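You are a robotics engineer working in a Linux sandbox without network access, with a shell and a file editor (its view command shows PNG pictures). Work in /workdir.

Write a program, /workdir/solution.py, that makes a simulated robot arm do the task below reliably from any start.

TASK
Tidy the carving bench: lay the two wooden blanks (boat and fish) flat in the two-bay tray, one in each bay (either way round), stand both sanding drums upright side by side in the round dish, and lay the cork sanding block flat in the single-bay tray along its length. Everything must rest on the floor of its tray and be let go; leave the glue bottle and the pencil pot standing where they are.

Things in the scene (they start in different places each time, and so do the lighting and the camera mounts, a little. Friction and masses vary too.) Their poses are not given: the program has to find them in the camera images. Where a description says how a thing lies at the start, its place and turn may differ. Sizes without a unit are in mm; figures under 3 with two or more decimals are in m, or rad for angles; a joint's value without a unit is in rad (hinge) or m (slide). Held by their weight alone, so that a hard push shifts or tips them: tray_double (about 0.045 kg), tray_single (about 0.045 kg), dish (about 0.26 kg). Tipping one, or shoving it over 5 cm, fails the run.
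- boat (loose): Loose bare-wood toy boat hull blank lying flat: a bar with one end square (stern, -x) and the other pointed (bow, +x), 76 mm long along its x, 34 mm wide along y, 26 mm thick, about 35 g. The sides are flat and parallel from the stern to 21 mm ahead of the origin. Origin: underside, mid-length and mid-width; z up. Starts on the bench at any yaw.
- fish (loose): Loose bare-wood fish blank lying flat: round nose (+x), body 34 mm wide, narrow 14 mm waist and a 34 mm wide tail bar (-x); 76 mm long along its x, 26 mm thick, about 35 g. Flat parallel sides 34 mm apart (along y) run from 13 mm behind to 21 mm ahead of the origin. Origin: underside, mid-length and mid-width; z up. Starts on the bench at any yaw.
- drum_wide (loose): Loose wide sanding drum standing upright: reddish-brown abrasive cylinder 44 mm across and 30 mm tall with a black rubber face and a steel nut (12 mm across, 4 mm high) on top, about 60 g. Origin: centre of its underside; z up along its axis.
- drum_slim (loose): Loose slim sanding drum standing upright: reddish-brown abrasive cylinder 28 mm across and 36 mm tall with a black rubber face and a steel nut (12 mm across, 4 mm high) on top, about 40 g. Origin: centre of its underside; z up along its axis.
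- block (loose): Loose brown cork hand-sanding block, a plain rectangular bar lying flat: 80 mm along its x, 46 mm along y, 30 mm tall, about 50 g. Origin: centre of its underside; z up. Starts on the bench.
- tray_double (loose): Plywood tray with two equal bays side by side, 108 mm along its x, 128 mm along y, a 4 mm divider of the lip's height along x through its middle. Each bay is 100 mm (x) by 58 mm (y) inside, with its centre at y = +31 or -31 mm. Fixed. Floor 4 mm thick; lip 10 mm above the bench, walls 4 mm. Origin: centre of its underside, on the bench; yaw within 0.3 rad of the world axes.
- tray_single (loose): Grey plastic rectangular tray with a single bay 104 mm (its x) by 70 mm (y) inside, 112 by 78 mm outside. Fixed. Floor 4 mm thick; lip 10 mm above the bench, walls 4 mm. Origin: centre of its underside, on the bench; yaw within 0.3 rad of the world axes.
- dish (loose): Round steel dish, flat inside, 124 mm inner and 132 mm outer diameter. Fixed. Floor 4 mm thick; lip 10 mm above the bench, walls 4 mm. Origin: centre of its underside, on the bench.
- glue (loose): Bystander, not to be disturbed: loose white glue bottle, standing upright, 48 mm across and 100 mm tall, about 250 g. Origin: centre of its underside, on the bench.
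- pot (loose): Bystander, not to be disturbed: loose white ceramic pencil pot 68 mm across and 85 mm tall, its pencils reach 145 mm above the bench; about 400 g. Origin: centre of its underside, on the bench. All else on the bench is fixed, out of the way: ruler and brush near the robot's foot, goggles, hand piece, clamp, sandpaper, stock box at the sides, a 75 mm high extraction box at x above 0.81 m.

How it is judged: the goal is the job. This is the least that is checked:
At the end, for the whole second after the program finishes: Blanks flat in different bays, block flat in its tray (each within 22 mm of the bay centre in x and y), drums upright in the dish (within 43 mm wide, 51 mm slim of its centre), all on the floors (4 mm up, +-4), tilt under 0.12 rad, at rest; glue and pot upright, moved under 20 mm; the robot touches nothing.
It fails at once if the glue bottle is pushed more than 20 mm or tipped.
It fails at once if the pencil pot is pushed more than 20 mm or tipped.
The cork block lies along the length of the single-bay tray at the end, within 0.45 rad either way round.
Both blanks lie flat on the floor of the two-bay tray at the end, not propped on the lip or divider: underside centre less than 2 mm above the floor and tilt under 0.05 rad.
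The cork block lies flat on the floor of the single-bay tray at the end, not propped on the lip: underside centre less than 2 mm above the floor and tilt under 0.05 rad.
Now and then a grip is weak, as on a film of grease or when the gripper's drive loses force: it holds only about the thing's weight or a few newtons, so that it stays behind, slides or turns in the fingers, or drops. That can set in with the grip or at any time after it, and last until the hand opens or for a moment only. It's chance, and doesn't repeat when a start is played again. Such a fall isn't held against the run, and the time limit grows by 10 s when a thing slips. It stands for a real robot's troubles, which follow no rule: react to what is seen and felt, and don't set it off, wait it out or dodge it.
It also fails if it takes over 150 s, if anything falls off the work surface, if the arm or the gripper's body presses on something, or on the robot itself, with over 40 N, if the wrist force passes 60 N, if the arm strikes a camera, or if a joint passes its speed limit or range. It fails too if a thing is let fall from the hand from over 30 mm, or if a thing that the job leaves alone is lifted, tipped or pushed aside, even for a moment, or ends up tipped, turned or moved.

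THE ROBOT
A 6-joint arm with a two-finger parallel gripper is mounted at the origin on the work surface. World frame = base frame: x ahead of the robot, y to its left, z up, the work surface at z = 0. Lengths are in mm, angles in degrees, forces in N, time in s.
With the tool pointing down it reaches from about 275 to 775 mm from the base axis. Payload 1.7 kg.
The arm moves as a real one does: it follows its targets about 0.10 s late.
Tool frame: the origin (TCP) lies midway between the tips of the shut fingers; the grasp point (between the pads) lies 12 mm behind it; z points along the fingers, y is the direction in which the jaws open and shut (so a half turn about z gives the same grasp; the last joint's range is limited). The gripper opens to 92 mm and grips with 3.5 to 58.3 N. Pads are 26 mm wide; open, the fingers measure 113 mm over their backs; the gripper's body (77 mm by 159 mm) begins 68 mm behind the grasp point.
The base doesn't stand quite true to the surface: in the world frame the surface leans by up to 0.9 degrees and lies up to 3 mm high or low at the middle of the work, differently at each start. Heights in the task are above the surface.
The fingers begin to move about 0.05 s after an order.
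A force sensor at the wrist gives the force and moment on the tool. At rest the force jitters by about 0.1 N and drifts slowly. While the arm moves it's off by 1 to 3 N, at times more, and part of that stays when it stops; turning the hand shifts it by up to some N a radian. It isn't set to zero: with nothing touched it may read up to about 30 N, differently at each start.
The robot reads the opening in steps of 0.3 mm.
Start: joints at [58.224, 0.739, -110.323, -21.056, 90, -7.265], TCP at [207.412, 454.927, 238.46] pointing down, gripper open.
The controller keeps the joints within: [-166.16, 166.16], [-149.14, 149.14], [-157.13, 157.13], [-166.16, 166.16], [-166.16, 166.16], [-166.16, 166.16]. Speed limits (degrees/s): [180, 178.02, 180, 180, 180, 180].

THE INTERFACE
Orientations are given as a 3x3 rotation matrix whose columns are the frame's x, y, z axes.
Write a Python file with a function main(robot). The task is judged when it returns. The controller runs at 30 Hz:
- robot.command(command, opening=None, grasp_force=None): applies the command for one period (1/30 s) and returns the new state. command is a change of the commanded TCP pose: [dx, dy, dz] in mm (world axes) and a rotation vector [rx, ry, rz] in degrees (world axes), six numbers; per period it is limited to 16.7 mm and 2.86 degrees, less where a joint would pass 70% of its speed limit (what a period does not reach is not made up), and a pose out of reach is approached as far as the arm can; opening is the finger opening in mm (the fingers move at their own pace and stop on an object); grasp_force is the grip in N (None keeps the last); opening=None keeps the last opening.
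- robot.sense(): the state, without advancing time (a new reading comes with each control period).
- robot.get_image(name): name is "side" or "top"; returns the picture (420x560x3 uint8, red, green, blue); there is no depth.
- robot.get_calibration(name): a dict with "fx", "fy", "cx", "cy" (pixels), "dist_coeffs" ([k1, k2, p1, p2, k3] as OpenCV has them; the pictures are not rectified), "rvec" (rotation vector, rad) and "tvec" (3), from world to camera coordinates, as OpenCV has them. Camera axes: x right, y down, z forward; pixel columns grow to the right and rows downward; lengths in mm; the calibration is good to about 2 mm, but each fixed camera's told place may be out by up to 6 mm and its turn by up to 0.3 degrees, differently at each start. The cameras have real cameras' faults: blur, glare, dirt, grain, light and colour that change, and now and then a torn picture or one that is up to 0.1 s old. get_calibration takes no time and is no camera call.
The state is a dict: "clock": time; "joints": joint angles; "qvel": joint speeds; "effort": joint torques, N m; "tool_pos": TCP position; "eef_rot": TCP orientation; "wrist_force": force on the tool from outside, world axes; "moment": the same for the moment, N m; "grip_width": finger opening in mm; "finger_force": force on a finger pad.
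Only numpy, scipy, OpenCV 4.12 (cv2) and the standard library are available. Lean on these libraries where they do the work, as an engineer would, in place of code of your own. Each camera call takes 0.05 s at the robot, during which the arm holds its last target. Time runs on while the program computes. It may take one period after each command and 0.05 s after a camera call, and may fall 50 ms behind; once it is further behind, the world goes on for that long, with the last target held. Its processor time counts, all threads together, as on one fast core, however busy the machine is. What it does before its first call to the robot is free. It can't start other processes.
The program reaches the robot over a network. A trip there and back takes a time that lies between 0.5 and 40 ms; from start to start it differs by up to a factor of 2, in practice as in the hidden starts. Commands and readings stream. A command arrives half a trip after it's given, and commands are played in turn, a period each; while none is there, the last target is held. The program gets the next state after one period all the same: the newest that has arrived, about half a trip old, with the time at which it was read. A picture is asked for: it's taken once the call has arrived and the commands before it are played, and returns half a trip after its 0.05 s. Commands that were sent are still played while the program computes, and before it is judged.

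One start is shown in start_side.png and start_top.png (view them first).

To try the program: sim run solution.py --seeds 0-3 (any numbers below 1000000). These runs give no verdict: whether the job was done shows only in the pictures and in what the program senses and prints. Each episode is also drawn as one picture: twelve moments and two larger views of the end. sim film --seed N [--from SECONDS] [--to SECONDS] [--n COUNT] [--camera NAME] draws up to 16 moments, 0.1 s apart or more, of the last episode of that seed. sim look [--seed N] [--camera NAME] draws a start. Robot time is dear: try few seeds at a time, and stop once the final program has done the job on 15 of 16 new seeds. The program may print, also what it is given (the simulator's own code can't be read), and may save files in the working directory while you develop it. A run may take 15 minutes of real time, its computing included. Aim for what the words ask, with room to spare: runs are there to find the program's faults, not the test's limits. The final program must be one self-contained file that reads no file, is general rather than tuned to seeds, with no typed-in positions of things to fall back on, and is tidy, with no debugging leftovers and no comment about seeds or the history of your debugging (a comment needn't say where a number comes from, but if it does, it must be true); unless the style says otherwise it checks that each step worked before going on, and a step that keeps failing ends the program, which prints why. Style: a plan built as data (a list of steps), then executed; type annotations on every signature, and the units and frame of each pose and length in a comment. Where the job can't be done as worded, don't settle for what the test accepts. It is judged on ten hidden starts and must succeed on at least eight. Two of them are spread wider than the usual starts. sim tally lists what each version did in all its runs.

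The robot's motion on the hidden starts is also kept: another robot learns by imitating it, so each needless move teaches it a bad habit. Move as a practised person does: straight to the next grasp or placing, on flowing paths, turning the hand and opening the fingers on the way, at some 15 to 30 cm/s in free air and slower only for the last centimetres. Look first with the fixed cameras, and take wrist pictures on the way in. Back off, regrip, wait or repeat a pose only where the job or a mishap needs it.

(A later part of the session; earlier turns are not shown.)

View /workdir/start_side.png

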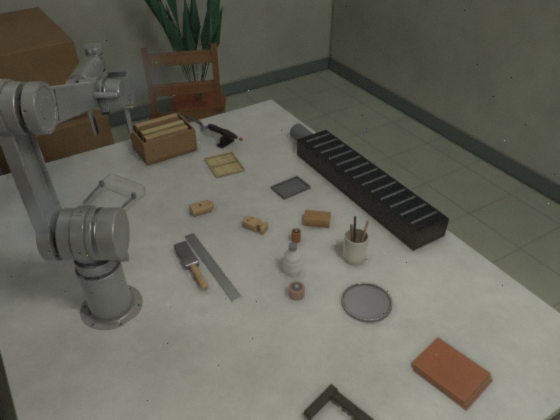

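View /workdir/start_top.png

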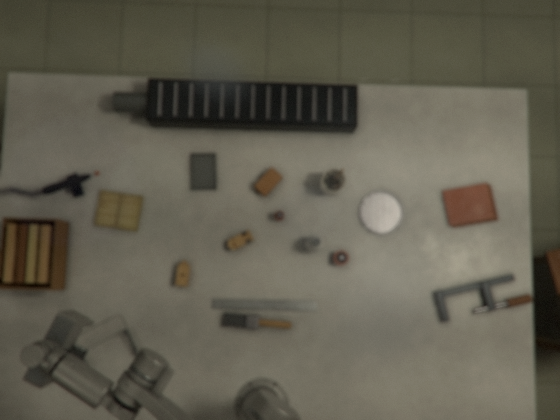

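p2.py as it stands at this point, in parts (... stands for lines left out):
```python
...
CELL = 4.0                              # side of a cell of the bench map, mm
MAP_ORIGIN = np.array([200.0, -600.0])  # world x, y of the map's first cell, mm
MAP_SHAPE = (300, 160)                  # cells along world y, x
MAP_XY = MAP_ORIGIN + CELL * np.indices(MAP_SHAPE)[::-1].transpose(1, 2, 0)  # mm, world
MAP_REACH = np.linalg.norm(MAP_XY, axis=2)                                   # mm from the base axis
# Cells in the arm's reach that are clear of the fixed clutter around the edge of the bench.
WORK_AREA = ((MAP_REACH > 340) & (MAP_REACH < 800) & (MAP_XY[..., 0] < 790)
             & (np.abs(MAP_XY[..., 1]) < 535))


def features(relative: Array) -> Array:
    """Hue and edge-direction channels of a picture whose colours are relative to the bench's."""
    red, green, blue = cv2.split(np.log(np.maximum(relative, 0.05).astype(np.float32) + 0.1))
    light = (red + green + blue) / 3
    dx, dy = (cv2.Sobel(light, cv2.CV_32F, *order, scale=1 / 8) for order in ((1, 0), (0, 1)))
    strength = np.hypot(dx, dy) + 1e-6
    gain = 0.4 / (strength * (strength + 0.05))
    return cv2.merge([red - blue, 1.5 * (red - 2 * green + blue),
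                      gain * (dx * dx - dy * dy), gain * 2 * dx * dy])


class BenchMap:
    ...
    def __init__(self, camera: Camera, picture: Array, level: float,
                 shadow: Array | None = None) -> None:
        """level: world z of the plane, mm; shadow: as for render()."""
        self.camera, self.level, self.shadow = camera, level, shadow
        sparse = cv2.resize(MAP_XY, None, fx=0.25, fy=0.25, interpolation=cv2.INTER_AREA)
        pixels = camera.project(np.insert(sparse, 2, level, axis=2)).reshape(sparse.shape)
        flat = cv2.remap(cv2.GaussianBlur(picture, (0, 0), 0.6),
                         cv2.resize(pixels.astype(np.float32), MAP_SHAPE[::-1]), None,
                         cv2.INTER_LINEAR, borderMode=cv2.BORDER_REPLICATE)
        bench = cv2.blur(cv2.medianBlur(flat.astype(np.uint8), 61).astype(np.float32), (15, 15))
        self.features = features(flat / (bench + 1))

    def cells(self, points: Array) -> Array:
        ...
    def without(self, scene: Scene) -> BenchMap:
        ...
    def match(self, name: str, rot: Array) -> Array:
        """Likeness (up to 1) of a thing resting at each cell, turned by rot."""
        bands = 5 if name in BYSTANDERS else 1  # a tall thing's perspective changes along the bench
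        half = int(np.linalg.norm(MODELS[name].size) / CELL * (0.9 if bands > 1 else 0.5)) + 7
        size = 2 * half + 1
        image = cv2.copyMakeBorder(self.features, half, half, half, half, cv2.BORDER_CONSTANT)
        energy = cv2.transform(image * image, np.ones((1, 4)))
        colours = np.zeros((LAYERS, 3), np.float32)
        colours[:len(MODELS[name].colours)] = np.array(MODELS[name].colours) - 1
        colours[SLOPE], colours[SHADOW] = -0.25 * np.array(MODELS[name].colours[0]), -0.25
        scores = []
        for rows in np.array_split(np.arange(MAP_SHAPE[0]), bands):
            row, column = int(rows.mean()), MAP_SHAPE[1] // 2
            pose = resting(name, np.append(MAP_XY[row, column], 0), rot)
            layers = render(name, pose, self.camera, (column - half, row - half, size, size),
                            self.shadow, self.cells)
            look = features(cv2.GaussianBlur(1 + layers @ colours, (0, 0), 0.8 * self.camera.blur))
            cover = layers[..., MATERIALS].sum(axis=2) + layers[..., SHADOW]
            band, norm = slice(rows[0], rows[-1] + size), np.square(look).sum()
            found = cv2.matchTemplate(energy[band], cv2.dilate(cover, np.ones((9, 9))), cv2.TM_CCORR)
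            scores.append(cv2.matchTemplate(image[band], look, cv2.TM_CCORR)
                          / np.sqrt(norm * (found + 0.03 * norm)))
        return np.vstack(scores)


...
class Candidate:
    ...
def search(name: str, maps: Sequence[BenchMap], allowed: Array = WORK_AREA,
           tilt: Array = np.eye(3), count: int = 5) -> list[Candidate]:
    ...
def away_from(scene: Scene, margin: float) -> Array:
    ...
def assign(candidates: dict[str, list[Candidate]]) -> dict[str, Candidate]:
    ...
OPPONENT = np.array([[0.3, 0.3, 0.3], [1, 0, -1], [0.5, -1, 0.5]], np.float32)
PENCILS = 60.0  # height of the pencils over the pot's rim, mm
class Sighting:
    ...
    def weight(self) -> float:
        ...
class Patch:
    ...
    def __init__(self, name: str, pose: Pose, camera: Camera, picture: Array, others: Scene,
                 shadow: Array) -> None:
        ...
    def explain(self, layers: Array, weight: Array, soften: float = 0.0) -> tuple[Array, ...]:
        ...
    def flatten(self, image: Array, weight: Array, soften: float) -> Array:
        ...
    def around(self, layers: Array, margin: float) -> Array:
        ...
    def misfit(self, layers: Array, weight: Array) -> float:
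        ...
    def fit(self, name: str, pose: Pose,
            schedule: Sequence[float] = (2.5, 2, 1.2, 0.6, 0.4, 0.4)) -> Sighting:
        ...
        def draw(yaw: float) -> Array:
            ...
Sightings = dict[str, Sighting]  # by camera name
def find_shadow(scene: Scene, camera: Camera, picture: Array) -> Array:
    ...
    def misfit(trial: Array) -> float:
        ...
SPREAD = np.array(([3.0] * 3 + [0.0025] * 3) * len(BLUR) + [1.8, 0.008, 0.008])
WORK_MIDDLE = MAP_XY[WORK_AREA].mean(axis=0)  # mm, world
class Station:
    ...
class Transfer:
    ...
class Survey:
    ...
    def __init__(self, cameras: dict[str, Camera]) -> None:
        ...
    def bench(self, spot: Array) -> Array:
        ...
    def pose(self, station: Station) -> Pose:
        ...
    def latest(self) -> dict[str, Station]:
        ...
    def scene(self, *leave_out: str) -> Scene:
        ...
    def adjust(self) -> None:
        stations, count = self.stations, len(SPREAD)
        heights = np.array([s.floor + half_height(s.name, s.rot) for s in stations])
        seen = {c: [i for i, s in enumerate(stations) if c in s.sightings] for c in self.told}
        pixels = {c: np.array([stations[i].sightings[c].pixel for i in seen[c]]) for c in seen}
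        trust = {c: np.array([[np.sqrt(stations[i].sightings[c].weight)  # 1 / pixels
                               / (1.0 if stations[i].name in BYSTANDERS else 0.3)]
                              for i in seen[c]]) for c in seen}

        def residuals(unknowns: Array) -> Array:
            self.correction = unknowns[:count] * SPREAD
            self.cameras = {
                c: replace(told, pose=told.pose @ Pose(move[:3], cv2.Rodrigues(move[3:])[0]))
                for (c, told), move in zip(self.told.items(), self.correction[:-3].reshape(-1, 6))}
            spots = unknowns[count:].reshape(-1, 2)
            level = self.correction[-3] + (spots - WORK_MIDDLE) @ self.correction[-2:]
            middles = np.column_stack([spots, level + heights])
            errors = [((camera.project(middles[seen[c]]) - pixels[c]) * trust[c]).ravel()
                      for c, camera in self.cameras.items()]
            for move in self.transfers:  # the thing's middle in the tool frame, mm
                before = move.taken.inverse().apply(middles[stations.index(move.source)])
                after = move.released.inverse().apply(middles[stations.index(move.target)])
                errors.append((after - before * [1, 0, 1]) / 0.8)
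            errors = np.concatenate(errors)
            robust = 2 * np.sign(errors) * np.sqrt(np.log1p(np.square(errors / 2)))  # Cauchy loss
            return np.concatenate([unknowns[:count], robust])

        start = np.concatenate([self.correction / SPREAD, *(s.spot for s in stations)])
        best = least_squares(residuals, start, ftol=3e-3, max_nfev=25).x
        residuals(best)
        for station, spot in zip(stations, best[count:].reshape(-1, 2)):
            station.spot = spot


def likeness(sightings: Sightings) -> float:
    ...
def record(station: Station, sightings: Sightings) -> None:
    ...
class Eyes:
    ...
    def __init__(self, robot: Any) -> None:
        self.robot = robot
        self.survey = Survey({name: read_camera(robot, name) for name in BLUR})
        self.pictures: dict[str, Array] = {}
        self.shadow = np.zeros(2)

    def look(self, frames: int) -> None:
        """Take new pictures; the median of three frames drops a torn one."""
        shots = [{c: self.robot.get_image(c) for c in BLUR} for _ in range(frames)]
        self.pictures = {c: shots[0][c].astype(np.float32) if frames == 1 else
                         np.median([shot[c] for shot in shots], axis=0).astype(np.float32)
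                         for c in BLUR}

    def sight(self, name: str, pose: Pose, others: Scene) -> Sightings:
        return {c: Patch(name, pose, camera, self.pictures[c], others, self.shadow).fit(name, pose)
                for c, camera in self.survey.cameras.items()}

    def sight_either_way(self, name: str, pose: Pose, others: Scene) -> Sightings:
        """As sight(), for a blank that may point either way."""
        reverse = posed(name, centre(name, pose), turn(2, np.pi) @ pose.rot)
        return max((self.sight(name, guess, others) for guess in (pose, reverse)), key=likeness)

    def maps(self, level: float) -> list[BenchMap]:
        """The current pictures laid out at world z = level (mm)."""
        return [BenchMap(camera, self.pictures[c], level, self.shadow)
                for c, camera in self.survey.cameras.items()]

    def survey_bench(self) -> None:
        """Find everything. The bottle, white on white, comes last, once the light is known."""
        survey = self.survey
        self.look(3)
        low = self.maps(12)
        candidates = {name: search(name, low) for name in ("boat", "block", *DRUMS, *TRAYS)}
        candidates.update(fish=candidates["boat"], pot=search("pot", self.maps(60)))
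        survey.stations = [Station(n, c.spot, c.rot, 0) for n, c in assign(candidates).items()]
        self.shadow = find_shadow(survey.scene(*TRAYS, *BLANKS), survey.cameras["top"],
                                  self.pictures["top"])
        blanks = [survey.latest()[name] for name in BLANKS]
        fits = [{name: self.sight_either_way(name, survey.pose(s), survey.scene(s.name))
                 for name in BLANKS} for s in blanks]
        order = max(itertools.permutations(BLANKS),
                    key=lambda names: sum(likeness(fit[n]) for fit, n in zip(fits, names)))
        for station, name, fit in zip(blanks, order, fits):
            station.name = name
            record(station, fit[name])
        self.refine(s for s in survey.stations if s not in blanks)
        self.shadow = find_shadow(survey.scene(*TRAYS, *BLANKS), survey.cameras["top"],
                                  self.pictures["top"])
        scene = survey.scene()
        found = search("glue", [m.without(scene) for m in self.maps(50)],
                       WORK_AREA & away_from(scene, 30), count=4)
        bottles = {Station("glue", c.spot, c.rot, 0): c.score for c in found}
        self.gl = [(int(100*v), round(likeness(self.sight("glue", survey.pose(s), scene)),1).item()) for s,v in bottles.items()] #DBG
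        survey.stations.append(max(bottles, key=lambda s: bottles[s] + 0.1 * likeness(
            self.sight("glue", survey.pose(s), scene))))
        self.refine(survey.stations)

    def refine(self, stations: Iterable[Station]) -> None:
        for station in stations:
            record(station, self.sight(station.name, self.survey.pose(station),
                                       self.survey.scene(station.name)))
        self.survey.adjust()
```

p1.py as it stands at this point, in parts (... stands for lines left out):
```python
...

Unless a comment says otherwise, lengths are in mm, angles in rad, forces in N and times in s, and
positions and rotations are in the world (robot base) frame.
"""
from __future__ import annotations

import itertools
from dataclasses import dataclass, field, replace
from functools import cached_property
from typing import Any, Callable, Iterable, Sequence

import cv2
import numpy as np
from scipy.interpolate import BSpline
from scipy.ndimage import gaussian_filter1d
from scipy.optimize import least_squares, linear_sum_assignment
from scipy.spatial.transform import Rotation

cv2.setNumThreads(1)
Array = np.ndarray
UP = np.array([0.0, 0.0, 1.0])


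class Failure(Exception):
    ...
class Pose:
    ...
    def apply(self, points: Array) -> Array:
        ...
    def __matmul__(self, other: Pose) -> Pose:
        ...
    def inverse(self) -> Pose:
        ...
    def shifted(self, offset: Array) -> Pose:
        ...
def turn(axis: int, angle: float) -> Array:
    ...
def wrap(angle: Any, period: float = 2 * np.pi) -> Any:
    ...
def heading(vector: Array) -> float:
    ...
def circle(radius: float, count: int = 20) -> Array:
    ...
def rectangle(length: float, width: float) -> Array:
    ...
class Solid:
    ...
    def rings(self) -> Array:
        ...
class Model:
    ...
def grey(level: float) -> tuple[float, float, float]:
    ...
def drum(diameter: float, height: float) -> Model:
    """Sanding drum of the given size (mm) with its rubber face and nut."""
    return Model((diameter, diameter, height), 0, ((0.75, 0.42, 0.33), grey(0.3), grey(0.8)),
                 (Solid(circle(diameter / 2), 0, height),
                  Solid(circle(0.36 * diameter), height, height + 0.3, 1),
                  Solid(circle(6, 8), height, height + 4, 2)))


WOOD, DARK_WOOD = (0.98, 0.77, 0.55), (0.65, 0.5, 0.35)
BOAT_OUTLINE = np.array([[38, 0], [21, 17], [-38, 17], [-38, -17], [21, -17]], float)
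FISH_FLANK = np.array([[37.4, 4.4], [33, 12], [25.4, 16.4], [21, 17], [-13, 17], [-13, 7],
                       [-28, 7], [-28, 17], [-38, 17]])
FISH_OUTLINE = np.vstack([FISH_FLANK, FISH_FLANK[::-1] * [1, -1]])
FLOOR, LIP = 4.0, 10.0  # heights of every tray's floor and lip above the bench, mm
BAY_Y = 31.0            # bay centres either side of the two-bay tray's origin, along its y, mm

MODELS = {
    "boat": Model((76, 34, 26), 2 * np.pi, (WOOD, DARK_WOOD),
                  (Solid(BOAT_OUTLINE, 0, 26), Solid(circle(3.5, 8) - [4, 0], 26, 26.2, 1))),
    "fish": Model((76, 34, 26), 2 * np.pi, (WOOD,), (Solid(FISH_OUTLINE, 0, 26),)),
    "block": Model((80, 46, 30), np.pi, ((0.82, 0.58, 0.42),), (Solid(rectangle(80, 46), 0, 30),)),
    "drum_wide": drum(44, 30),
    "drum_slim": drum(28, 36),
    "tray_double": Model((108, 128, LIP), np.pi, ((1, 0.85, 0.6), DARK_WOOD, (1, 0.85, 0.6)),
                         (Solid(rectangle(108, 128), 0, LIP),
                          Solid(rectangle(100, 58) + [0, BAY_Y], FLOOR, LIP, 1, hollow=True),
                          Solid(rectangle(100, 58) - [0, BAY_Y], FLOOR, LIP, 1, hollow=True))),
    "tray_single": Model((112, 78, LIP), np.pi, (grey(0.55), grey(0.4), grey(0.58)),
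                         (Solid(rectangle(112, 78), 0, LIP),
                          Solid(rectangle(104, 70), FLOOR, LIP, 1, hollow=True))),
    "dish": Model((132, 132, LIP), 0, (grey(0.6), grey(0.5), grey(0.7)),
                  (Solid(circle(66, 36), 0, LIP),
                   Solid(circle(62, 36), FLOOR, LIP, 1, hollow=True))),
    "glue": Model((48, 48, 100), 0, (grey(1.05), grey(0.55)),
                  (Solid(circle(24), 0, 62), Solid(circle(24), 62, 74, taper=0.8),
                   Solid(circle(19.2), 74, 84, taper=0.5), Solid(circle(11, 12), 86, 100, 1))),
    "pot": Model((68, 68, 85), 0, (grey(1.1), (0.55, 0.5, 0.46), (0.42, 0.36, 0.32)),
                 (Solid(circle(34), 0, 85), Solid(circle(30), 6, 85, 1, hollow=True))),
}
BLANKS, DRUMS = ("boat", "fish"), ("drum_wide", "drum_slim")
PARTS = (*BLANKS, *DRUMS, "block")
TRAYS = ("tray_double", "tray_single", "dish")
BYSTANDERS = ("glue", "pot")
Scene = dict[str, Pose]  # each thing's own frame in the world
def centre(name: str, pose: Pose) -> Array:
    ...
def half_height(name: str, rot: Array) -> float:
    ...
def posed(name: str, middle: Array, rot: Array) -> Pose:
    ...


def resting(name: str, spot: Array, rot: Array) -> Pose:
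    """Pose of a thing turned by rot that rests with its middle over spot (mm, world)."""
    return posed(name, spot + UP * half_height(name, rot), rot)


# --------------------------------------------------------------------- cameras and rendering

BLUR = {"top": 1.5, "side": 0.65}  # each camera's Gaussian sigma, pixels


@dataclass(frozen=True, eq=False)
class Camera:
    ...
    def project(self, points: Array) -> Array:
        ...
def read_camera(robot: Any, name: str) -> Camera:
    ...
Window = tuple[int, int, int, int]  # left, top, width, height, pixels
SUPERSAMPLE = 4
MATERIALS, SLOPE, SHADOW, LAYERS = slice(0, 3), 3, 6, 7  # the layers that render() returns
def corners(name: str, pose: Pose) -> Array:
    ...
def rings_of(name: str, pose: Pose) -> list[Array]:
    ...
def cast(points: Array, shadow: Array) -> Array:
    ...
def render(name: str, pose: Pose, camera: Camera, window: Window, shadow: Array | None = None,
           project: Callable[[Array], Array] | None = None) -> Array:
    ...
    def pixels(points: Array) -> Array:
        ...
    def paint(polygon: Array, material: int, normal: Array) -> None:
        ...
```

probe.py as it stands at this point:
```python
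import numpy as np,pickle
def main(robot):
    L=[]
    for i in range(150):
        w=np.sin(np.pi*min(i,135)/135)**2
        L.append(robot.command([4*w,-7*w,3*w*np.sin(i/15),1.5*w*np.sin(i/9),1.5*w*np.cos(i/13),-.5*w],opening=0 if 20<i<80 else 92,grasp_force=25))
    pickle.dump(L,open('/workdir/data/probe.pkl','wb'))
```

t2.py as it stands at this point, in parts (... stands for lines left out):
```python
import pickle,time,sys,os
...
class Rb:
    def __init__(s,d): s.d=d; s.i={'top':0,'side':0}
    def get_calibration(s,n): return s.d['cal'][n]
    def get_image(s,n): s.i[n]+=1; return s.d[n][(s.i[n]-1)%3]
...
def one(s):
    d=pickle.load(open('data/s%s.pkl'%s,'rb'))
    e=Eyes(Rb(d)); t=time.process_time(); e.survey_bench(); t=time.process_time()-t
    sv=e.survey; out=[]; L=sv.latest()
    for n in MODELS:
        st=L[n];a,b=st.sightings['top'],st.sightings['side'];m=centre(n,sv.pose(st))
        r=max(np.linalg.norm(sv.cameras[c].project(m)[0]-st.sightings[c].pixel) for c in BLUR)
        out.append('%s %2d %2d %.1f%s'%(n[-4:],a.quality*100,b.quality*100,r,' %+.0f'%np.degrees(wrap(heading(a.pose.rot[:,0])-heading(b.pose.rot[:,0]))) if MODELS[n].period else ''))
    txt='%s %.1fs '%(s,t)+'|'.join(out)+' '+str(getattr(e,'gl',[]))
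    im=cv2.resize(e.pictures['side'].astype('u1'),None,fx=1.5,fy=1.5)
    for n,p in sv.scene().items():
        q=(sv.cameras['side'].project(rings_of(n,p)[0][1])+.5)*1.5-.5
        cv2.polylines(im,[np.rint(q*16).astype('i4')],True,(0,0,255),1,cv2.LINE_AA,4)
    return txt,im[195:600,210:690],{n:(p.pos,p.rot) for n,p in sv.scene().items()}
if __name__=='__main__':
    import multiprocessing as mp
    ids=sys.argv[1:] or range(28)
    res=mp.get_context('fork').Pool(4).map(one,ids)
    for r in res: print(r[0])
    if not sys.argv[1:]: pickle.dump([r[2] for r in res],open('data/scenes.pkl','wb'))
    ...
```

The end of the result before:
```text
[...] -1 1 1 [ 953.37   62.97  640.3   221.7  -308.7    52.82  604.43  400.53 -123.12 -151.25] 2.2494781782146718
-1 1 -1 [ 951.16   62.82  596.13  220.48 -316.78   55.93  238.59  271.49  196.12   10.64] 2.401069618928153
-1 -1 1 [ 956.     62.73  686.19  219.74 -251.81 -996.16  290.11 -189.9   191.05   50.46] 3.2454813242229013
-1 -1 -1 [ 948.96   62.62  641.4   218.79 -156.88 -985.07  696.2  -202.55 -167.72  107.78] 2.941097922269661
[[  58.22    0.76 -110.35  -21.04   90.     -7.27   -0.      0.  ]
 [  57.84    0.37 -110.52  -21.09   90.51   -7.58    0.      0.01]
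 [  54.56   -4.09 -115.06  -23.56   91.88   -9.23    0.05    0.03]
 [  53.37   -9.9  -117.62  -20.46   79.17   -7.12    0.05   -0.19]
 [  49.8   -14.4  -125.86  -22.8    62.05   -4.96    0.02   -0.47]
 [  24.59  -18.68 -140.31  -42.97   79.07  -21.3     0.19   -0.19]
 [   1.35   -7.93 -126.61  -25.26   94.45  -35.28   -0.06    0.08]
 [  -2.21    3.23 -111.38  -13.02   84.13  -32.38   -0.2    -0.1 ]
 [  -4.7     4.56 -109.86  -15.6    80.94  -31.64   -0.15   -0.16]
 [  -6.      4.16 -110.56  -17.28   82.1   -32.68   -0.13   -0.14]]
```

```bash
cd /workdir; python3 - <<'E'
s=open('p2.py').read()
s=s.replace('''def features(relative: Array) -> Array:
    """Hue and edge-direction channels of a picture whose colours are relative to the bench's."""''','''def features(relative: Array, shaded: bool) -> Array:
    """Hue, edge direction and, if shaded, brightness of a picture relative to the bench's colour."""''')
s=s.replace('''gain * 2 * dx * dy])''','''gain * 2 * dx * dy]
                     + [1.5 * light] * shaded)''')
s=s.replace('features(flat / (bench + 1))','features(flat / (bench + 1), shadow is not None)')
s=s.replace('np.ones((1, 4))','np.ones((1, image.shape[2]))')
s=s.replace('''(0, 0), 0.8 * self.camera.blur))''','''(0, 0), 0.8 * self.camera.blur),
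                            self.shadow is not None)''')
s=s.replace('''            scores.append(cv2.matchTemplate(image[band], look, cv2.TM_CCORR)
                          / np.sqrt(norm * (found + 0.03 * norm)))''','''            product = sum(cv2.matchTemplate(plane, pattern, cv2.TM_CCORR)
                          for plane, pattern in zip(cv2.split(image[band]), cv2.split(look)))
            scores.append(product / np.sqrt(norm * (found + 0.03 * norm)))''')
s=s.replace('shadow: as for render()."""','shadow: as for render(), if known."""')
s=s.replace('''    def maps(self, level: float) -> list[BenchMap]:
        """The current pictures laid out at world z = level (mm)."""
        return [BenchMap(camera, self.pictures[c], level, self.shadow)''','''    def maps(self, level: float, shadow: Array | None = None) -> list[BenchMap]:
        """The current pictures laid out at world z = level (mm)."""
        return [BenchMap(camera, self.pictures[c], level, shadow)''').replace('self.maps(50)','self.maps(50, self.shadow)')
s=s.replace('''    def sight(self, name: str, pose: Pose, others: Scene) -> Sightings:
        return {c: Patch(name, pose, camera, self.pictures[c], others, self.shadow).fit(name, pose)
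                for c, camera in self.survey.cameras.items()}''','''    def sight(self, name: str, pose: Pose, others: Scene, views: Iterable[str] = BLUR) -> Sightings:
        """Fit a thing from a guess at its pose, in each of the named cameras."""
        return {c: Patch(name, pose, self.survey.cameras[c], self.pictures[c], others,
                         self.shadow).fit(name, pose) for c in views}''')
s=s.replace('''        self.shadow = np.zeros(2)

''','''        self.shadow = np.zeros(2)  # as for render()
        self.first_pictures: dict[str, Array] = {}
        self.first_scene: Scene = {}

''')
s=s.replace('''        self.refine(survey.stations)

''','''        self.refine(survey.stations)
        if unsure := [s.name for s in survey.stations
                      if max(seen.quality for seen in s.sightings.values()) < 0.5]:
            raise Failure(f"cannot make out {', '.join(unsure)} in the pictures")
        self.first_pictures, self.first_scene = self.pictures, survey.scene(*TRAYS)

''')
s=s.rstrip()+'''

    def confirm(self, station: Station, views: Sequence[str]) -> Sightings:
        """Those cameras' sightings that show the thing about where it is thought to be."""
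        pose = self.survey.pose(station)
        seen = self.sight(station.name, pose, self.survey.scene(station.name), views)
        print('   confirm', station.name, {c: (round(s.quality,2), round(s.visible,2), (s.pose.pos-pose.pos).round(1).tolist()) for c, s in seen.items()}) #DBG
        return {c: s for c, s in seen.items() if s.quality > 0.7 and s.visible > 0.5
                and np.linalg.norm(s.pose.pos - pose.pos) < 12}

    def relocate(self, name: str) -> bool:
        """Search the whole bench for a part that went astray and may have fallen over."""
        survey, others = self.survey, self.survey.scene(name)
        last = survey.latest()[name].spot
        standing = survey.scene(name, *TRAYS)
        maps = self.maps(12, self.shadow)
        for now, picture in zip(maps, self.first_pictures.values()):  # cancel trays and clutter
            first = BenchMap(now.camera, picture, now.level, self.shadow)
            now.features -= first.without(self.first_scene).features
            now.without(standing)
        best, best_score = None, 0.0
        for roll, doubt in ((0, 0.0), (np.pi / 2, 0.3)):
            for found in search(name, maps, (MAP_REACH > 280) & away_from(standing, 10),
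                                turn(0, roll), count=2):
                floor = FLOOR * any(covers(tray, others[tray], found.spot) for tray in TRAYS)
                for flip in (0, np.pi) if (name in DRUMS) == (roll == 0) else (0,):
                    station = Station(name, found.spot, found.rot @ turn(0, flip), floor)
                    record(station, self.sight_either_way(name, survey.pose(station), others))
                    score = (likeness(station.sightings) + 4 * found.score - doubt
                             - np.linalg.norm(found.spot - last) / 400)
                    print('   cand', name, round(roll,1), round(flip,1), found.spot, round(found.score,2), [round(s.quality,2) for s in station.sightings.values()], round(score,2)) #DBG
                    if score > best_score and any(s.quality > 0.7 and s.visible > 0.5
                                                  for s in station.sightings.values()):
                        best, best_score = station, score
        if best:
            survey.stations.append(best)
            survey.adjust()
            self.refine([best])
        return best is not None


'''
open('p2.py','w').write(s)
s=open('p1.py').read()
s=s.replace('''# --------------------------------------------------------------------- cameras and''','''def covers(name: str, pose: Pose, spot: Array) -> bool:
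    """Whether x, y (mm, world) lies within an upright thing's outline."""
    local = (spot - pose.pos[:2]) @ pose.rot[:2, :2]
    return cv2.pointPolygonTest(MODELS[name].solids[0].outline.astype("f4"), tuple(local), False) > 0


# --------------------------------------------------------------------- cameras and''')
s=s.replace('''(WOOD,), (Solid(FISH_OUTLINE, 0, 26),)),''','''(WOOD, DARK_WOOD),
                  (Solid(FISH_OUTLINE, 0, 26), Solid(circle(2.5, 8) + [24, 7], 26, 26.2, 1))),''')
open('p1.py','w').write(s)
E
cat > p3.py <<'E'
# ------------------------------------------------------------------- the arm and its clearance

# A hand pose is also written as a row: TCP x, y, z (mm, world), then yaw about world z and pitch
# about the jaw axis (rad). At zero pitch the fingers point straight down.
DOWN = turn(0, np.pi)
SHOULDER_HEIGHT, SIDE_OFFSET = 259.6, 63.2                       # mm
UPPER_ARM, FOREARM, WRIST, TOOL = 315.6, 313.5, 199.3, 224.0     # link lengths, mm
JOINT_LIMITS = np.radians([166, 149, 157, 166, 166, 166]) - 0.1  # rad, with a margin
FULL_OPENING, FINGER_WIDTH, FINGER_THICKNESS = 92.0, 26.0, 10.5  # mm
FINGER_LENGTH, BODY_SIZE = 80.0, (77.0, 159.0)                   # TCP to body; its x and y, mm
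LINK_RADIUS = 55.0                                               # generous, mm


def hand_rots(rows: Array) -> Array:
    return Rotation.from_euler("ZY", rows[..., 3:]).as_matrix() @ DOWN


def hand_pose(row: Array) -> Pose:
    return Pose(row[:3], hand_rots(row))


def hand_row(pose: Pose) -> Array:
    """The row of a TCP pose, with the yaw on the turn that the last joint can reach."""
    yaw, facing = heading(pose.rot[:, 1]) + np.pi / 2, heading(pose.pos)
    return np.array([*pose.pos, facing + wrap(yaw - facing),
                     np.arctan2(-pose.rot[2, 0], -pose.rot[2, 2])])


def kinematics(rows: Array) -> tuple[Array, Array, Array]:
    """For each hand row: joint angles (rad), the line from hand to shoulder (mm, world), and
    whether the arm can stand so with its wrist well above the bench."""
    rots = hand_rots(rows)
    fingers = rots[:, :, 2]
    head = rows[:, :3] - TOOL * fingers
    distance = np.maximum(np.hypot(head[:, 0], head[:, 1]), SIDE_OFFSET)
    base = np.arctan2(head[:, 1], head[:, 0]) - np.arcsin(SIDE_OFFSET / distance)
    outward = np.column_stack([np.cos(base), np.sin(base), 0 * base])
    sideways = np.cross(UP, outward)

    def direction(lean: Array) -> Array:
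        return outward * np.sin(lean)[:, None] + UP * np.cos(lean)[:, None]

    lean = np.arctan2(-fingers[:, 2], (fingers * outward).sum(axis=1))
    link = direction(lean)
    wrist = head - WRIST * link
    span = wrist - SIDE_OFFSET * sideways - SHOULDER_HEIGHT * UP
    cosine = ((span ** 2).sum(axis=1) - UPPER_ARM ** 2 - FOREARM ** 2) / (2 * UPPER_ARM * FOREARM)
    bend = np.arccos(np.clip(cosine, -1, 1))
    shoulder = (np.arctan2((span * outward).sum(axis=1), span[:, 2])
                - np.arctan2(FOREARM * np.sin(bend), UPPER_ARM + FOREARM * np.cos(bend)))
    joints = np.column_stack([
        base, shoulder, -bend, lean - shoulder - bend, np.arccos(-(fingers * sideways).sum(axis=1)),
        np.arctan2((rots[:, :, 0] * np.cross(fingers, link)).sum(axis=1),
                   (rots[:, :, 0] * link).sum(axis=1))])
    root = np.broadcast_to(SHOULDER_HEIGHT * UP, head.shape)
    line = np.stack([rows[:, :3] - (FINGER_LENGTH + LINK_RADIUS + 40) * fingers, head, wrist,
                     root + span, root + UPPER_ARM * direction(shoulder), root], axis=1)
    possible = (np.abs(joints) < JOINT_LIMITS).all(axis=1) & (bend > 0.4) & (wrist[:, 2] > 120)
    return joints, line, possible


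def distances(rows: Array, opening: Any, points: Array, load: Array | None = None) -> Array:
    """Distance (mm) from the robot at each hand row to each point (mm, world).

    opening is in mm, one for all rows or one each; load is the corners of what is held (mm, tool
    frame).
    """
    x, y, z = hand_rots(rows).transpose(2, 0, 1) @ points.T - np.einsum(
        "nij,ni->jn", hand_rots(rows), rows[:, :3])[..., None]

    def box(*excess: Array) -> Array:
        outside = np.sqrt(sum(np.maximum(e, 0) ** 2 for e in excess))
        return outside + np.minimum(np.maximum.reduce(excess), 0)

    finger_y = (np.reshape(opening, (-1, 1)) + FINGER_THICKNESS) / 2
    gaps = [box(abs(x) - FINGER_WIDTH / 2, abs(abs(y) - finger_y) - FINGER_THICKNESS / 2,
                abs(z + FINGER_LENGTH / 2) - FINGER_LENGTH / 2),
            box(abs(x) - BODY_SIZE[0] / 2, abs(y) - BODY_SIZE[1] / 2, abs(z + FINGER_LENGTH + 45) - 45)]
    if load is not None:
        gaps.append(box(*(np.maximum(low - v, v - high)
                          for v, low, high in zip((x, y, z), load.min(axis=0), load.max(axis=0)))))
    line = kinematics(rows)[1]
    for start, link in zip(line.transpose(1, 0, 2), np.diff(line, axis=1).transpose(1, 0, 2)):
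        length = np.linalg.norm(link, axis=1, keepdims=True)
        along = (link @ points.T - (link * start).sum(axis=1, keepdims=True)) / length
        square = cdist(start, points, "sqeuclidean") - along ** 2 + (along - along.clip(0, length)) ** 2
        gaps.append(np.sqrt(np.maximum(square, 0)) - LINK_RADIUS)
    return np.minimum.reduce(gaps)


# Radius and height (mm) of rings around each bystander; the pot's take in its leaning pencils.
ENVELOPES = {"glue": ((24, 20), (24, 42), (24, 64), (19, 78), (12, 100)),
             "pot": ((34, 20), (34, 52), (34, 85), (39, 105), (43, 125), (47, 145), (24, 145))}
EXTRACTION_EDGE = np.linspace([810, -400, 75], [810, 400, 75], 33)  # mm, world


def obstacles(scene: Scene) -> tuple[Array, Array]:
    """Points (mm, world) on what stands above the trays' lips, and the berth (mm) each is given."""
    groups = [(EXTRACTION_EDGE, 15.0)]
    for name, pose in scene.items():
        if name in BYSTANDERS:
            groups += [(pose.apply(np.insert(circle(r, 16), 2, z, axis=1)), 22.0)
                       for r, z in ENVELOPES[name]]
        elif name in PARTS:
            ring = rings_of(name, pose)[0]
            dense = np.linspace(ring, np.roll(ring, 1, axis=1), 24 // ring.shape[1], endpoint=False)
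            groups.append((dense[dense[..., 2] > centre(name, pose)[2] - 1], 10.0))
    return (np.vstack([points for points, _ in groups]),
            np.concatenate([np.full(len(points), berth) for points, berth in groups]))


def sight_gaps(rows: Array, camera: Camera, point: Array) -> Array:
    """How far (mm) the robot at each hand row is from a camera's line to a point (mm, world)."""
    return distances(rows, 60, point + np.outer(np.linspace(0, 0.6, 36), camera.pose.pos - point)).min(axis=1)


# ---------------------------------------------------------------------------------- motion

PERIOD = 1 / 30                  # s
SPEED, CREEP = 290.0, 25.0       # in free air, and when feeling for a floor, mm/s
TURN_RATE, JOINT_RATE = 1.35, 1.7  # of the hand and of any joint, rad/s
ACCELERATION = 900.0             # mm/s^2
GRIP = 18.0                      # N


def arch(start: Array, goal: Array, rise: float, swerve: float) -> BSpline:
    """A curve of hand rows that leaves and arrives vertically; rise and swerve are in mm."""
    controls = start + np.outer([0, 0, 0, 0.25, 0.75, 1, 1, 1], goal - start)
    controls[[1, -2], 2] += 12
    controls[2:-2, 2] = max(min(start[2], goal[2]) + rise, *controls[[0, -1], 2].clip(None, 0))
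    for end, near, upper in ((0, 1, 2), (-1, -2, -3)):  # an end that is already aloft needs no leg
        if controls[end, 2] + 12 > controls[upper, 2]:
            controls[[near, upper], 2] = controls[end, 2]
    controls[3:5, 2] = np.interp([0.25, 0.75], [0, 1], controls[[2, -3], 2])
    controls[3:5, :3] += swerve * turn(2, heading(goal - start))[:, 1]
    return BSpline(np.r_[0, 0, np.linspace(0, 1, 7), 1, 1], controls, 2)


def route(start: Array, goal: Array, openings: tuple[float, float], scene: Scene,
          load: Array | None = None) -> Array:
    """The shortest arch between two hand rows that keeps its distance from everything.

    openings are those at its start and its end, mm; load is as for distances().
    """
    points, berth = obstacles(scene)
    share = np.linspace(0, 1, 64)
    opening = np.where(share < 0.3, *openings)
    curves = [arch(start, goal, rise, swerve)
              for rise in (60 if load is None else 45, 75, 100, 135, 185, 215)
              for swerve in (0, 40, -40, 80, -80, 130, -130, 190, -190)]
    lengths = [np.linalg.norm(np.diff(curve(share)[:, :3], axis=0), axis=1).sum() for curve in curves]
    best, best_cost = None, np.inf
    for i in np.argsort(lengths):
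        rows = curves[i](share)
        if lengths[i] > best_cost or not kinematics(rows)[2][8:-8].all():
            continue
        gaps = distances(rows, opening, points, load)
        nearest, at_ends = gaps.min(axis=0), gaps[[0, -1]].min(axis=0)
        shortfall = max(min(1.4 * b, at_ends[berth == b].min()) - nearest[berth == b].min()
                        for b in np.unique(berth))
        crowding = (np.minimum(1.4 * berth, at_ends) - nearest).max()
        cost = lengths[i] + 30 * max(shortfall, 0) + 10 * max(crowding, 0)
        if cost < best_cost and nearest.min() > min(0, at_ends.min() - 3):
            best, best_cost = curves[i], cost
    if best is None:
        raise Failure("there is no clear path for the hand")
    return best(np.linspace(0, 1, 600))


def timed(rows: Array, creep: float = 0.0) -> Array:
    """Resample a path at one row a period, easing in and out; its last creep mm are slow."""
    travel = np.linalg.norm(np.diff(rows[:, :3], axis=0), axis=1)
    effort = np.maximum.reduce([  # each piece's least duration, as mm at full speed
        travel, np.linalg.norm(np.diff(rows[:, 3:], axis=0), axis=1) * SPEED / TURN_RATE,
        np.abs(np.diff(kinematics(rows)[0], axis=0)).max(axis=1) * SPEED / JOINT_RATE]) + 1e-4
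    along = np.r_[0, effort.cumsum()]
    bend = np.linalg.norm(np.gradient(np.gradient(rows[:, :3], along, axis=0), along, axis=0), axis=1)
    limit = np.minimum(SPEED, CREEP + (7 if creep else 12) * np.maximum(along[-1] - along - creep, 0))
    square = np.minimum(limit ** 2, np.maximum(1.5 * ACCELERATION / (bend + 1e-9), CREEP ** 2))
    square[[0, -1]] = 0
    ramp = 2 * ACCELERATION * along
    square = np.minimum(np.minimum.accumulate(square - ramp) + ramp,
                        np.minimum.accumulate((square + ramp)[::-1])[::-1] - ramp)
    speed = np.sqrt(np.maximum(square, 1.0))
    clock = np.r_[0, (2 * effort / (speed[1:] + speed[:-1])).cumsum()]
    ticks = np.arange(-PERIOD, clock[-1] + 3 * PERIOD, PERIOD)
    sampled = np.column_stack([np.interp(ticks, clock, column) for column in rows.T])
    return gaussian_filter1d(sampled, 1.0, axis=0, mode="nearest", radius=2)


class Outcome(Enum):
    ARRIVED = auto()
    TOUCHED = auto()
    DROPPED = auto()


class Arm:
    """Streams TCP poses to the robot, and feels for contact and for a lost grip."""

    def __init__(self, robot: Any) -> None:
        self.robot, self.state = robot, robot.sense()
        self.target = self.hand      # commanded TCP pose
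        self.opening = FULL_OPENING  # commanded, mm

    @property
    def hand(self) -> Pose:
        """Measured TCP pose."""
        return Pose(np.array(self.state["tool_pos"]), np.array(self.state["eef_rot"]))

    @property
    def width(self) -> float:
        """Measured finger opening, mm."""
        return float(self.state["grip_width"])

    def send(self, target: Pose) -> None:
        """Command a TCP pose for one period."""
        twist = Rotation.from_matrix(target.rot @ self.target.rot.T).as_rotvec(degrees=True)
        self.state = self.robot.command([*(target.pos - self.target.pos), *twist],
                                        opening=self.opening, grasp_force=GRIP)
        self.target = target
        LOG.append((self.state, target.pos, self.opening)) #DBG

    def hold(self, periods: int) -> None:
        for _ in range(periods):
            self.send(self.target)

    def await_fingers(self, done: Callable[[], bool]) -> bool:
        """Keep still until done(), for a second at most."""
        for _ in range(30):
            self.hold(1)
            if done():
                return True
        return False

    def follow(self, rows: Array, opening: float | None = None, feel: float = 0.0) -> Outcome:
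        """Play a timed path, stopping early on contact or when the load leaves the fingers.

        The fingers go to opening (mm) once clear of the start. Within feel mm of the end a light
        touch counts as contact; elsewhere it takes a bump.
        """
        held = self.width if self.opening == 0 else None
        forces = deque([self.state["wrist_force"]], maxlen=10)
        for i, row in enumerate([*rows, *[rows[-1]] * 2]):
            if opening is not None and (np.linalg.norm(row[:3] - rows[0, :3]) > 45 or 2 * i > len(rows)):
                self.opening = opening
            before = self.target.pos
            self.send(hand_pose(row))
            if held is not None and self.width < 0.6 * held:
                stride = self.target.pos - before
                for share in (0.8, 0.6, 0.4, 0.2):
                    self.send(self.target.shifted(share * np.maximum(stride, [-np.inf, -np.inf, 0])))
                return Outcome.DROPPED
            push = self.state["wrist_force"] - np.median(forces, axis=0)
            forces.append(self.state["wrist_force"])
            near = np.linalg.norm(self.hand.pos - rows[-1, :3]) < feel
            if (near and push[2] > 3.5) or (i > 12 and np.linalg.norm(push) > 14):
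                self.send(Pose(np.append(self.target.pos[:2], self.hand.pos[2]) if near
                               else self.target.pos, self.target.rot))
                if not near:
                    self.back_off()
                return Outcome.TOUCHED
        return Outcome.ARRIVED

    def back_off(self) -> None:
        """Bring the target, which runs ahead, back to where the hand was stopped."""
        lead = self.hand.pos - self.target.pos
        count = int(np.linalg.norm(lead) / 14) + 1
        for _ in range(count):
            self.send(self.target.shifted(lead / count))


# ------------------------------------------------------------------------------------ the plan

HOME = {"boat": "tray_double", "fish": "tray_double", "block": "tray_single",
        "drum_wide": "dish", "drum_slim": "dish"}
BAYS = {"tray_double": (100.0, 58.0), "tray_single": (104.0, 70.0)}  # inside, along x and y, mm
DRUM_OFFSET = {"drum_wide": 21.0, "drum_slim": 29.0}                 # from the dish's centre, mm
GRASP_SLACK, RELEASE_SLACK = 28.0, 14.0  # opening beyond a thing's width, mm
TIP_HEIGHT = 12.0                        # fingertips over a thing's underside: above the lips, mm


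@dataclass(frozen=True, eq=False)
class Step:
    """Pick up a part and set it down."""
    part: str
    grasp: Pose   # TCP in the part's frame, mm
    width: float  # of the part between the jaws, mm
    tray: str
    slot: Pose    # where the part goes, in the tray's frame, mm


def is_home(name: str, scene: Scene) -> bool:
    """Whether a part lies the right way up on the floor of its tray, clear of the walls."""
    local = scene[HOME[name]].inverse() @ scene[name]
    if local.rot[2, 2] < 0.95:
        return False
    if name in DRUMS:
        return bool(abs(np.hypot(*local.pos[:2]) - DRUM_OFFSET[name]) < 14)
    outline = rings_of(name, local)[0][0, :, :2]
    bay = [0, np.copysign(BAY_Y, local.pos[1]) if name in BLANKS else 0]
    return bool((np.abs(outline - bay) < np.array(BAYS[HOME[name]]) / 2 - 1.5).all())


def free_slots(name: str, scene: Scene) -> Array:
    """Where a part's middle may go: x, y in mm in its tray's frame."""
    taken = [scene[HOME[name]].inverse().apply(scene[other].pos)[:2] for other in PARTS
             if other != name and HOME[other] == HOME[name] and is_home(other, scene)]
    if name in DRUMS:
        return DRUM_OFFSET[name] * (-taken[0][None] / np.linalg.norm(taken[0]) if taken else circle(1, 6))
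    if name in BLANKS:
        return np.array([[0, y] for y in (BAY_Y, -BAY_Y) if not taken or y * taken[0][1] < 0])
    return np.zeros((1, 2))


def grips(name: str, rot: Array) -> list[tuple[float, float, float, float]]:
    """Ways to hold a part that is turned by rot: the hand's yaw (rad), the width held (mm), the
    turn about the jaw axis that rights the part or brings it half way (rad), and a cost (mm)."""
    length, width, _ = MODELS[name].size
    if abs(rot[2, 2]) < 0.5:
        yaw = heading(rot[:, 2])
        return [(yaw, length, -np.pi / 2, 0), (yaw + np.pi, length, np.pi / 2, 0)]
    if name in DRUMS:
        return [(yaw, width, tip, 0) for yaw in np.arange(12) * np.pi / 6
                for tip in ((0,) if rot[2, 2] > 0 else (np.pi / 2, -np.pi / 2))]
    yaw = heading(rot[:, 0])
    return [(yaw + k * np.pi / 2, length if k % 2 else width, 0, 350 * (k % 2)) for k in range(4)]


def awkwardness(rows: Array, opening: Array, scene: Scene) -> Array:
    """Cost (mm) of each hand row for crowding other things; infinite where it cannot be held."""
    points, berth = obstacles(scene)
    near = np.linalg.norm(points[:, :2] - rows[:, :2].mean(axis=0), axis=1) < 3 * points[:, 2] + 120
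    _, first, back = np.unique(np.column_stack([rows, opening]).round(2), axis=0,
                               return_index=True, return_inverse=True)
    gaps = distances(rows[first], opening[first], points[near])
    cost = 600 * np.max(1 - gaps / berth[near], axis=1, initial=0) ** 2
    possible = kinematics(rows[first])[2] & (gaps > berth[near] / 2 - 9).all(axis=1)
    return np.where(possible, cost, np.inf)[back.ravel()]


def choose_step(name: str, scene: Scene, hand: Array) -> Step | None:
    """The easiest grasp and slot for a part from the hand row; the hand leans only if it must."""
    pose, tray = scene[name], scene[HOME[name]]
    others = {other: there for other, there in scene.items() if other != name}
    spots = tray.apply(np.insert(free_slots(name, scene), 2, FLOOR, axis=1))
    best, best_cost = None, np.inf
    for lean in np.radians([0, 12, -12, 24, -24, 36, -36]):
        if 500 * abs(lean) > best_cost:
            break
        options = []
        for yaw, width, tip, cost in grips(name, pose.rot):
            rot = turn(2, yaw) @ turn(1, lean - tip / 2) @ DOWN
            depth = 1.0 if tip else half_height(name, pose.rot) - TIP_HEIGHT - 6 * abs(lean)
            pick = Pose(centre(name, pose) + depth * rot[:, 2], rot)
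            grasp, pick_row = pose.inverse() @ pick, hand_row(pick)
            righted = turn(1, tip) @ turn(2, -yaw) @ pose.rot  # as held with the hand at yaw 0
            if name in DRUMS:
                yaws = np.arange(12) * np.pi / 6 if tip else yaw + np.arange(-2, 3) * np.pi / 6
            else:
                yaws = heading(tray.rot[:, 0]) - heading(righted[:, 0]) + np.array([0, np.pi])
            for end_yaw, spot in itertools.product(yaws, spots):
                goal = resting(name, spot, turn(2, end_yaw) @ righted)
                options.append((pick_row, hand_row(goal @ grasp), width, cost, grasp, goal))
        picks, places, widths, costs, grasps, goals = map(np.array, zip(*options))
        trouble = (costs + 500 * abs(lean) + awkwardness(picks, open_for(widths, GRASP_SLACK), others)
                   + awkwardness(places, open_for(widths, RELEASE_SLACK), others))
        effort = (40 * (np.abs(picks[:, 3] - hand[3]) + np.abs(places[:, 3] - picks[:, 3]))
                  + 8 * np.abs(places[:, 3]) + 0.3 * np.linalg.norm((places - picks)[:, :3], axis=1))
        i = int(np.argmin(trouble + effort))
        if trouble[i] < best_cost:
            best = Step(name, grasps[i], float(widths[i]), HOME[name], tray.inverse() @ goals[i])
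            best_cost = trouble[i]
    COST.append((name, best_cost)) #DBG
    return best


def open_for(width: Any, slack: float) -> Any:
    """Finger opening around a width, all in mm."""
    return np.minimum(width + slack, FULL_OPENING)


def make_plan(scene: Scene, hand: Array, first: Sequence[str]) -> list[Step]:
    """Steps for all parts not yet home, by the shortest tour that starts with one of first."""
    def tour(order: Sequence[str]) -> float:
        stops = [hand[:3], *(scene[thing].pos for name in order for thing in (name, HOME[name]))]
        return float(np.linalg.norm(np.diff(stops, axis=0), axis=1).sum()
                     + 1e4 * any(name not in first for name in order[:1]))

    scene, plan = dict(scene), []
    waiting = list(min(itertools.permutations(n for n in PARTS if not is_home(n, scene)), key=tour))
    while waiting:
        step = next(filter(None, (choose_step(name, scene, hand) for name in waiting)), None)
        if step is None:
            if plan:
                break
            raise Failure(f"there is no safe way to move {', '.join(waiting)}")
        plan.append(step)
        waiting.remove(step.part)
        scene[step.part] = scene[step.tray] @ step.slot
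        hand = hand_row(scene[step.part] @ step.grasp)
    return plan


# ----------------------------------------------------------------------------------- execution

ATTEMPTS = 5      # for each part
OVERTRAVEL = 8.0  # how far below its expected height a floor is felt for, mm


class Mishap(Exception):
    """A step went wrong in a way that a new look and a new plan may mend."""


class Job:
    def __init__(self, robot: Any) -> None:
        self.eyes = Eyes(robot)
        self.survey = self.eyes.survey
        self.arm = Arm(robot)
        self.unseen: dict[str, Transfer] = {}  # parts set down by feel, but not yet seen there

    def run(self) -> None:
        self.eyes.survey_bench()
        attempts: Counter[str] = Counter()
        first = DRUMS  # the dish is roomy, and the first transfer ties the cameras to the arm
        while plan := make_plan(self.survey.scene(), hand_row(self.arm.target), first):
            try:
                for step in plan:
                    attempts[step.part] += 1
                    if attempts[step.part] > ATTEMPTS:
                        raise Failure(f"{step.part} is not in place after {ATTEMPTS} attempts")
                    self.place(step, self.pick(step))
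            except Mishap as mishap:
                print(f"{step.part}: {mishap}; looking again")
            first = (step.part,)
            self.inspect(step.part)

    def move(self, goal: Array, opening: float, feel: float = 0.0) -> Outcome:
        """Take the empty hand to a hand row, opening (mm) the fingers on the way."""
        arm = self.arm
        rows = route(hand_row(arm.target), goal, (arm.opening, opening), self.survey.scene())
        return arm.follow(timed(rows), opening, feel)

    def pick(self, step: Step) -> Pose:
        """Grip the part and return the TCP pose at which it was gripped."""
        arm = self.arm
        goal = self.survey.scene()[step.part] @ step.grasp
        print('%.1f'%arm.state['clock'], 'pick', step.part, hand_row(goal).round(2), step.width) #DBG
        if self.move(hand_row(goal), open_for(step.width, GRASP_SLACK), 8) is Outcome.TOUCHED:
            if np.linalg.norm(arm.hand.pos - goal.pos) > 7:
                raise Mishap("the fingers met something on the way in")
            arm.send(arm.target.shifted(UP))
        arm.opening = 0.0
        arm.hold(1)
        self.check_placed()  # while the fingers close
        arm.await_fingers(lambda: arm.state["finger_force"] > 0.6 * GRIP or arm.width < 5)
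        print('   grip %.1f %.1f'%(arm.width, arm.state['finger_force']), (arm.hand.pos-goal.pos).round(1)) #DBG
        if abs(arm.width - step.width) > 4:
            width = arm.width
            self.release(step)
            raise Mishap(f"the fingers closed to {width:.0f} mm, not {step.width:.0f} mm")
        return arm.hand

    def place(self, step: Step, taken: Pose) -> None:
        """Carry the part, gripped at the TCP pose taken, to its slot; feel for the floor; let go."""
        arm, survey, name = self.arm, self.survey, step.part
        source = survey.latest()[name]
        middle = taken.inverse().apply(centre(name, survey.pose(source))) * [1, 0, 1]
        held = posed(name, middle, step.grasp.rot.T)  # in the tool frame, centred by the jaws
        goal = survey.scene()[step.tray] @ step.slot @ held.inverse()
        rows = route(hand_row(arm.target), hand_row(goal), (step.width, step.width),
                     survey.scene(name), corners(name, held))
        probe = rows[-1] - np.outer(np.linspace(0.5, OVERTRAVEL, 16), np.eye(5)[2])
        outcome = arm.follow(timed(np.vstack([rows, probe]), OVERTRAVEL + 5), feel=OVERTRAVEL + 20)
        released = arm.hand
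        print('%.1f'%arm.state['clock'], '  place', outcome, (released.pos-goal.pos).round(1), arm.width, arm.state['finger_force']) #DBG
        here = centre(name, released @ held)[:2]
        target = Station(name, here, (goal @ held).rot, FLOOR)
        if outcome is Outcome.DROPPED:
            arm.opening = open_for(step.width, RELEASE_SLACK)
            survey.stations.append(target)
            raise Mishap("it slipped out of the fingers")
        if np.linalg.norm(released.pos - goal.pos) > 22:
            raise Failure(f"{name} met an obstacle while it was carried")
        self.release(step)
        survey.stations.append(target)
        if outcome is not Outcome.TOUCHED:
            raise Mishap("no floor was felt under it")
        self.unseen[name] = Transfer(source, taken, target, released)

    def release(self, step: Step) -> None:
        arm = self.arm
        arm.opening = open_for(max(arm.width, step.width), RELEASE_SLACK)
        if not arm.await_fingers(lambda: arm.width > arm.opening - 7):
            raise Failure("the fingers do not open")

    def views(self, name: str) -> list[str]:
        """The cameras from which the robot does not hide a thing."""
        middle = centre(name, self.survey.scene()[name])
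        return [c for c, camera in self.survey.cameras.items()
                if sight_gaps(hand_row(self.arm.target)[None], camera, middle)[0]
                > max(MODELS[name].size) / 2]

    def check_placed(self) -> None:
        """Look for the parts set down earlier; each one seen also refines the survey."""
        views = {name: self.views(name) for name in self.unseen}
        if not any(views.values()):
            return
        self.eyes.look(1)
        for name, transfer in list(self.unseen.items()):
            if seen := self.eyes.confirm(transfer.target, views[name]):
                record(transfer.target, seen)
                self.survey.transfers.append(self.unseen.pop(name))
        self.survey.adjust()
        print('   corr', (self.survey.correction/SPREAD).round(1)) #DBG

    def stand_back(self, points: Sequence[Array], gap: float) -> None:
        """Lift the hand the shortest way out of both cameras' view of points (mm, world), so that
        it stays gap mm off their lines of sight."""
        start = hand_row(self.arm.target)
        rows = np.array([[*(start[:2] + offset), height, start[3], 0] for height in (120, 200)
                         for radius in range(40, 361, 40) for offset in circle(radius, 12)])
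        rows[:, 3] += np.arctan2(rows[:, 1], rows[:, 0]) - heading(start)
        hidden = sum(np.maximum(gap - sight_gaps(rows, camera, point), 0)
                     for camera in self.survey.cameras.values() for point in points)
        cost = (np.linalg.norm((rows - start)[:, :3], axis=1) + 10 * hidden + 1e4 * (rows[:, 0] < 300)
                + 10 * awkwardness(rows, np.full(len(rows), FULL_OPENING), self.survey.scene()))
        self.move(rows[np.argmin(cost)], self.arm.opening)

    def inspect(self, last: str) -> None:
        """Stand back and find out where every part and tray is, above all the last one handled."""
        survey, eyes = self.survey, self.eyes
        doubtful = {last, *self.unseen}
        self.unseen.clear()
        for gap in (60, 130, 200):
            self.stand_back([survey.scene()[name].pos for name in doubtful], gap)
            eyes.look(3)
            SHOTS.append(eyes.pictures) #DBG
            for name in (*PARTS, *TRAYS):
                station, views = survey.latest()[name], self.views(name)
                seen = eyes.confirm(station, views)
                if len(seen) == len(BLUR) or (seen and name in doubtful):
                    survey.stations.append(replace(station))
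                    record(survey.stations[-1], seen)
                    doubtful.discard(name)
                elif name in PARTS and not seen and len(views) == len(BLUR):
                    doubtful.add(name)
            survey.adjust()
            doubtful = {name for name in sorted(doubtful) if not eyes.relocate(name)}
            print('%.1f'%self.arm.state['clock'], 'seen', {n: ((l:=survey.scene()[HOME[n]].inverse() @ survey.scene()[n]).pos[:2].round(1).tolist(), round(float(np.hypot(*l.pos[:2]) if n in DRUMS else np.degrees(wrap(heading(l.rot[:,0]),np.pi))),1)) for n in PARTS}) #DBG
            if not doubtful:
                return
        raise Failure(f"cannot find {', '.join(sorted(doubtful))} any more")


def main(robot: Any) -> None:
    try:
        Job(robot).run()
        print("Done: all five parts are seen in their trays.")
    except Failure as failure:
        print(f"Stopped: {failure}.")
    finally: #DBG
        import pickle; k = int(abs(robot.get_calibration('top')['tvec'][0])*1000); print('log', k); pickle.dump((LOG, SHOTS), open('/workdir/data/log%d.pkl' % k, 'wb')) #DBG
LOG, SHOTS, COST = [], [], [] #DBG
E
python3 - <<'E'
s=open('/workdir/p1.py').read()
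s=s.replace('from dataclasses import dataclass, field, replace\n','from collections import Counter, deque\nfrom dataclasses import dataclass, field, replace\nfrom enum import Enum, auto\n').replace('from scipy.spatial.t','from scipy.spatial.distance import cdist\nfrom scipy.spatial.t')
open('/workdir/p1.py','w').write(s)
s=open('/workdir/p2.py').read()
s=s.replace('''        stations, count = self.stations, len(SPREAD)
''','''        stations, count = [s for s in self.stations if s.sightings], len(SPREAD)
''')
open('/workdir/p2.py','w').write(s)
E
cat > build.sh <<'E'
cat p1.py p2.py p3.py > dev.py; grep -v '#DBG' dev.py > solution.py
E
sh build.sh
cat > t3.py <<'E'
from dev import *
import dev,pickle,time
np.set_printoptions(precision=1,suppress=True,linewidth=200)
L=pickle.load(open('data/probe.pkl','rb'))
h0=hand_row(Pose(L[0]['tool_pos'],L[0]['eef_rot']));print(np.degrees(kinematics(h0[None])[0]),L[0]['joints'])
for k,sc in enumerate(pickle.load(open('data/scenes.pkl','rb'))):
    sc={n:Pose(*p) for n,p in sc.items()};COST.clear()
    t=time.process_time();plan=make_plan(sc,h0,DRUMS);t=time.process_time()-t;h=h0;out=[];T=0;tr=0
    for st,c in zip(plan,COST):
        a=hand_row(sc[st.part]@st.grasp);g=sc[st.tray]@st.slot;b=hand_row(g@st.grasp)
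        t1=time.process_time();r1=route(h,a,(48,st.width+28),sc);del sc[st.part];ld=corners(st.part,st.grasp.inverse())
        r2=route(a,b,(st.width,)*2,sc,ld);T+=len(timed(r1))+len(timed(r2,5));tr=max(tr,time.process_time()-t1)
        P,B=obstacles(sc);gap=min(distances(r1[::4],st.width+28,P[B>20]).min(),distances(r2[::4],st.width,P[B>20],ld).min())
        out.append('%s w%d p%d c%d z%d/%d g%d'%(st.part[-4:],st.width,round(np.degrees(a[4])),min(c[1],9999),r1[300,2],r2[:,2].max(),gap));sc[st.part]=g;h=b
    print(k,'%.2f %.2f %.0fs'%(t,tr,T/30),' | '.join(out))
E
export OPENBLAS_NUM_THREADS=1; python3 t2.py | sed 's/boat.*|glue/glue/'; python3 t3.py
```

```text
[[  58.2    0.8 -110.3  -21.    90.    -7.3]] [  58.2    0.8 -110.4  -21.    90.    -7.3]
0 0.05 0.09 21s wide w44 p0 c0 z156/60 g52 | boat w34 p0 c0 z71/86 g48 | slim w28 p0 c14 z72/57 g45 | lock w46 p0 c0 z68/53 g79 | fish w34 p0 c0 z70/110 g21
1 0.05 0.08 20s wide w44 p0 c0 z153/55 g24 | lock w46 p0 c0 z85/55 g24 | slim w28 p0 c14 z72/112 g25 | fish w34 p0 c0 z71/56 g25 | boat w34 p0 c0 z72/57 g263
multiprocessing.pool.RemoteTraceback: 
"""
Traceback (most recent call last):
  File "/workdir/t2.py", line 10, in one
    e=Eyes(Rb(d)); t=time.process_time(); e.survey_bench(); t=time.process_time()-t
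                                          ~~~~~~~~~~~~~~^^
  File "<string>", line 722, in survey_bench
Failure: cannot make out glue in the pictures
"""

The above exception was the direct cause of the following exception:

Traceback (most recent call last):
  File "/workdir/t2.py", line 25, in <module>
    res=mp.get_context('fork').Pool(4).map(one,ids)
Failure: cannot make out glue in the pictures
Traceback (most recent call last):
  File "/workdir/t3.py", line 12, in <module>
    r2=route(a,b,(st.width,)*2,sc,ld);T+=len(timed(r1))+len(timed(r2,5));tr=max(tr,time.process_time()-t1)
  File "/workdir/dev.py", line 935, in route
    raise Failure("there is no clear path for the hand")
dev.Failure: there is no clear path for the hand
```

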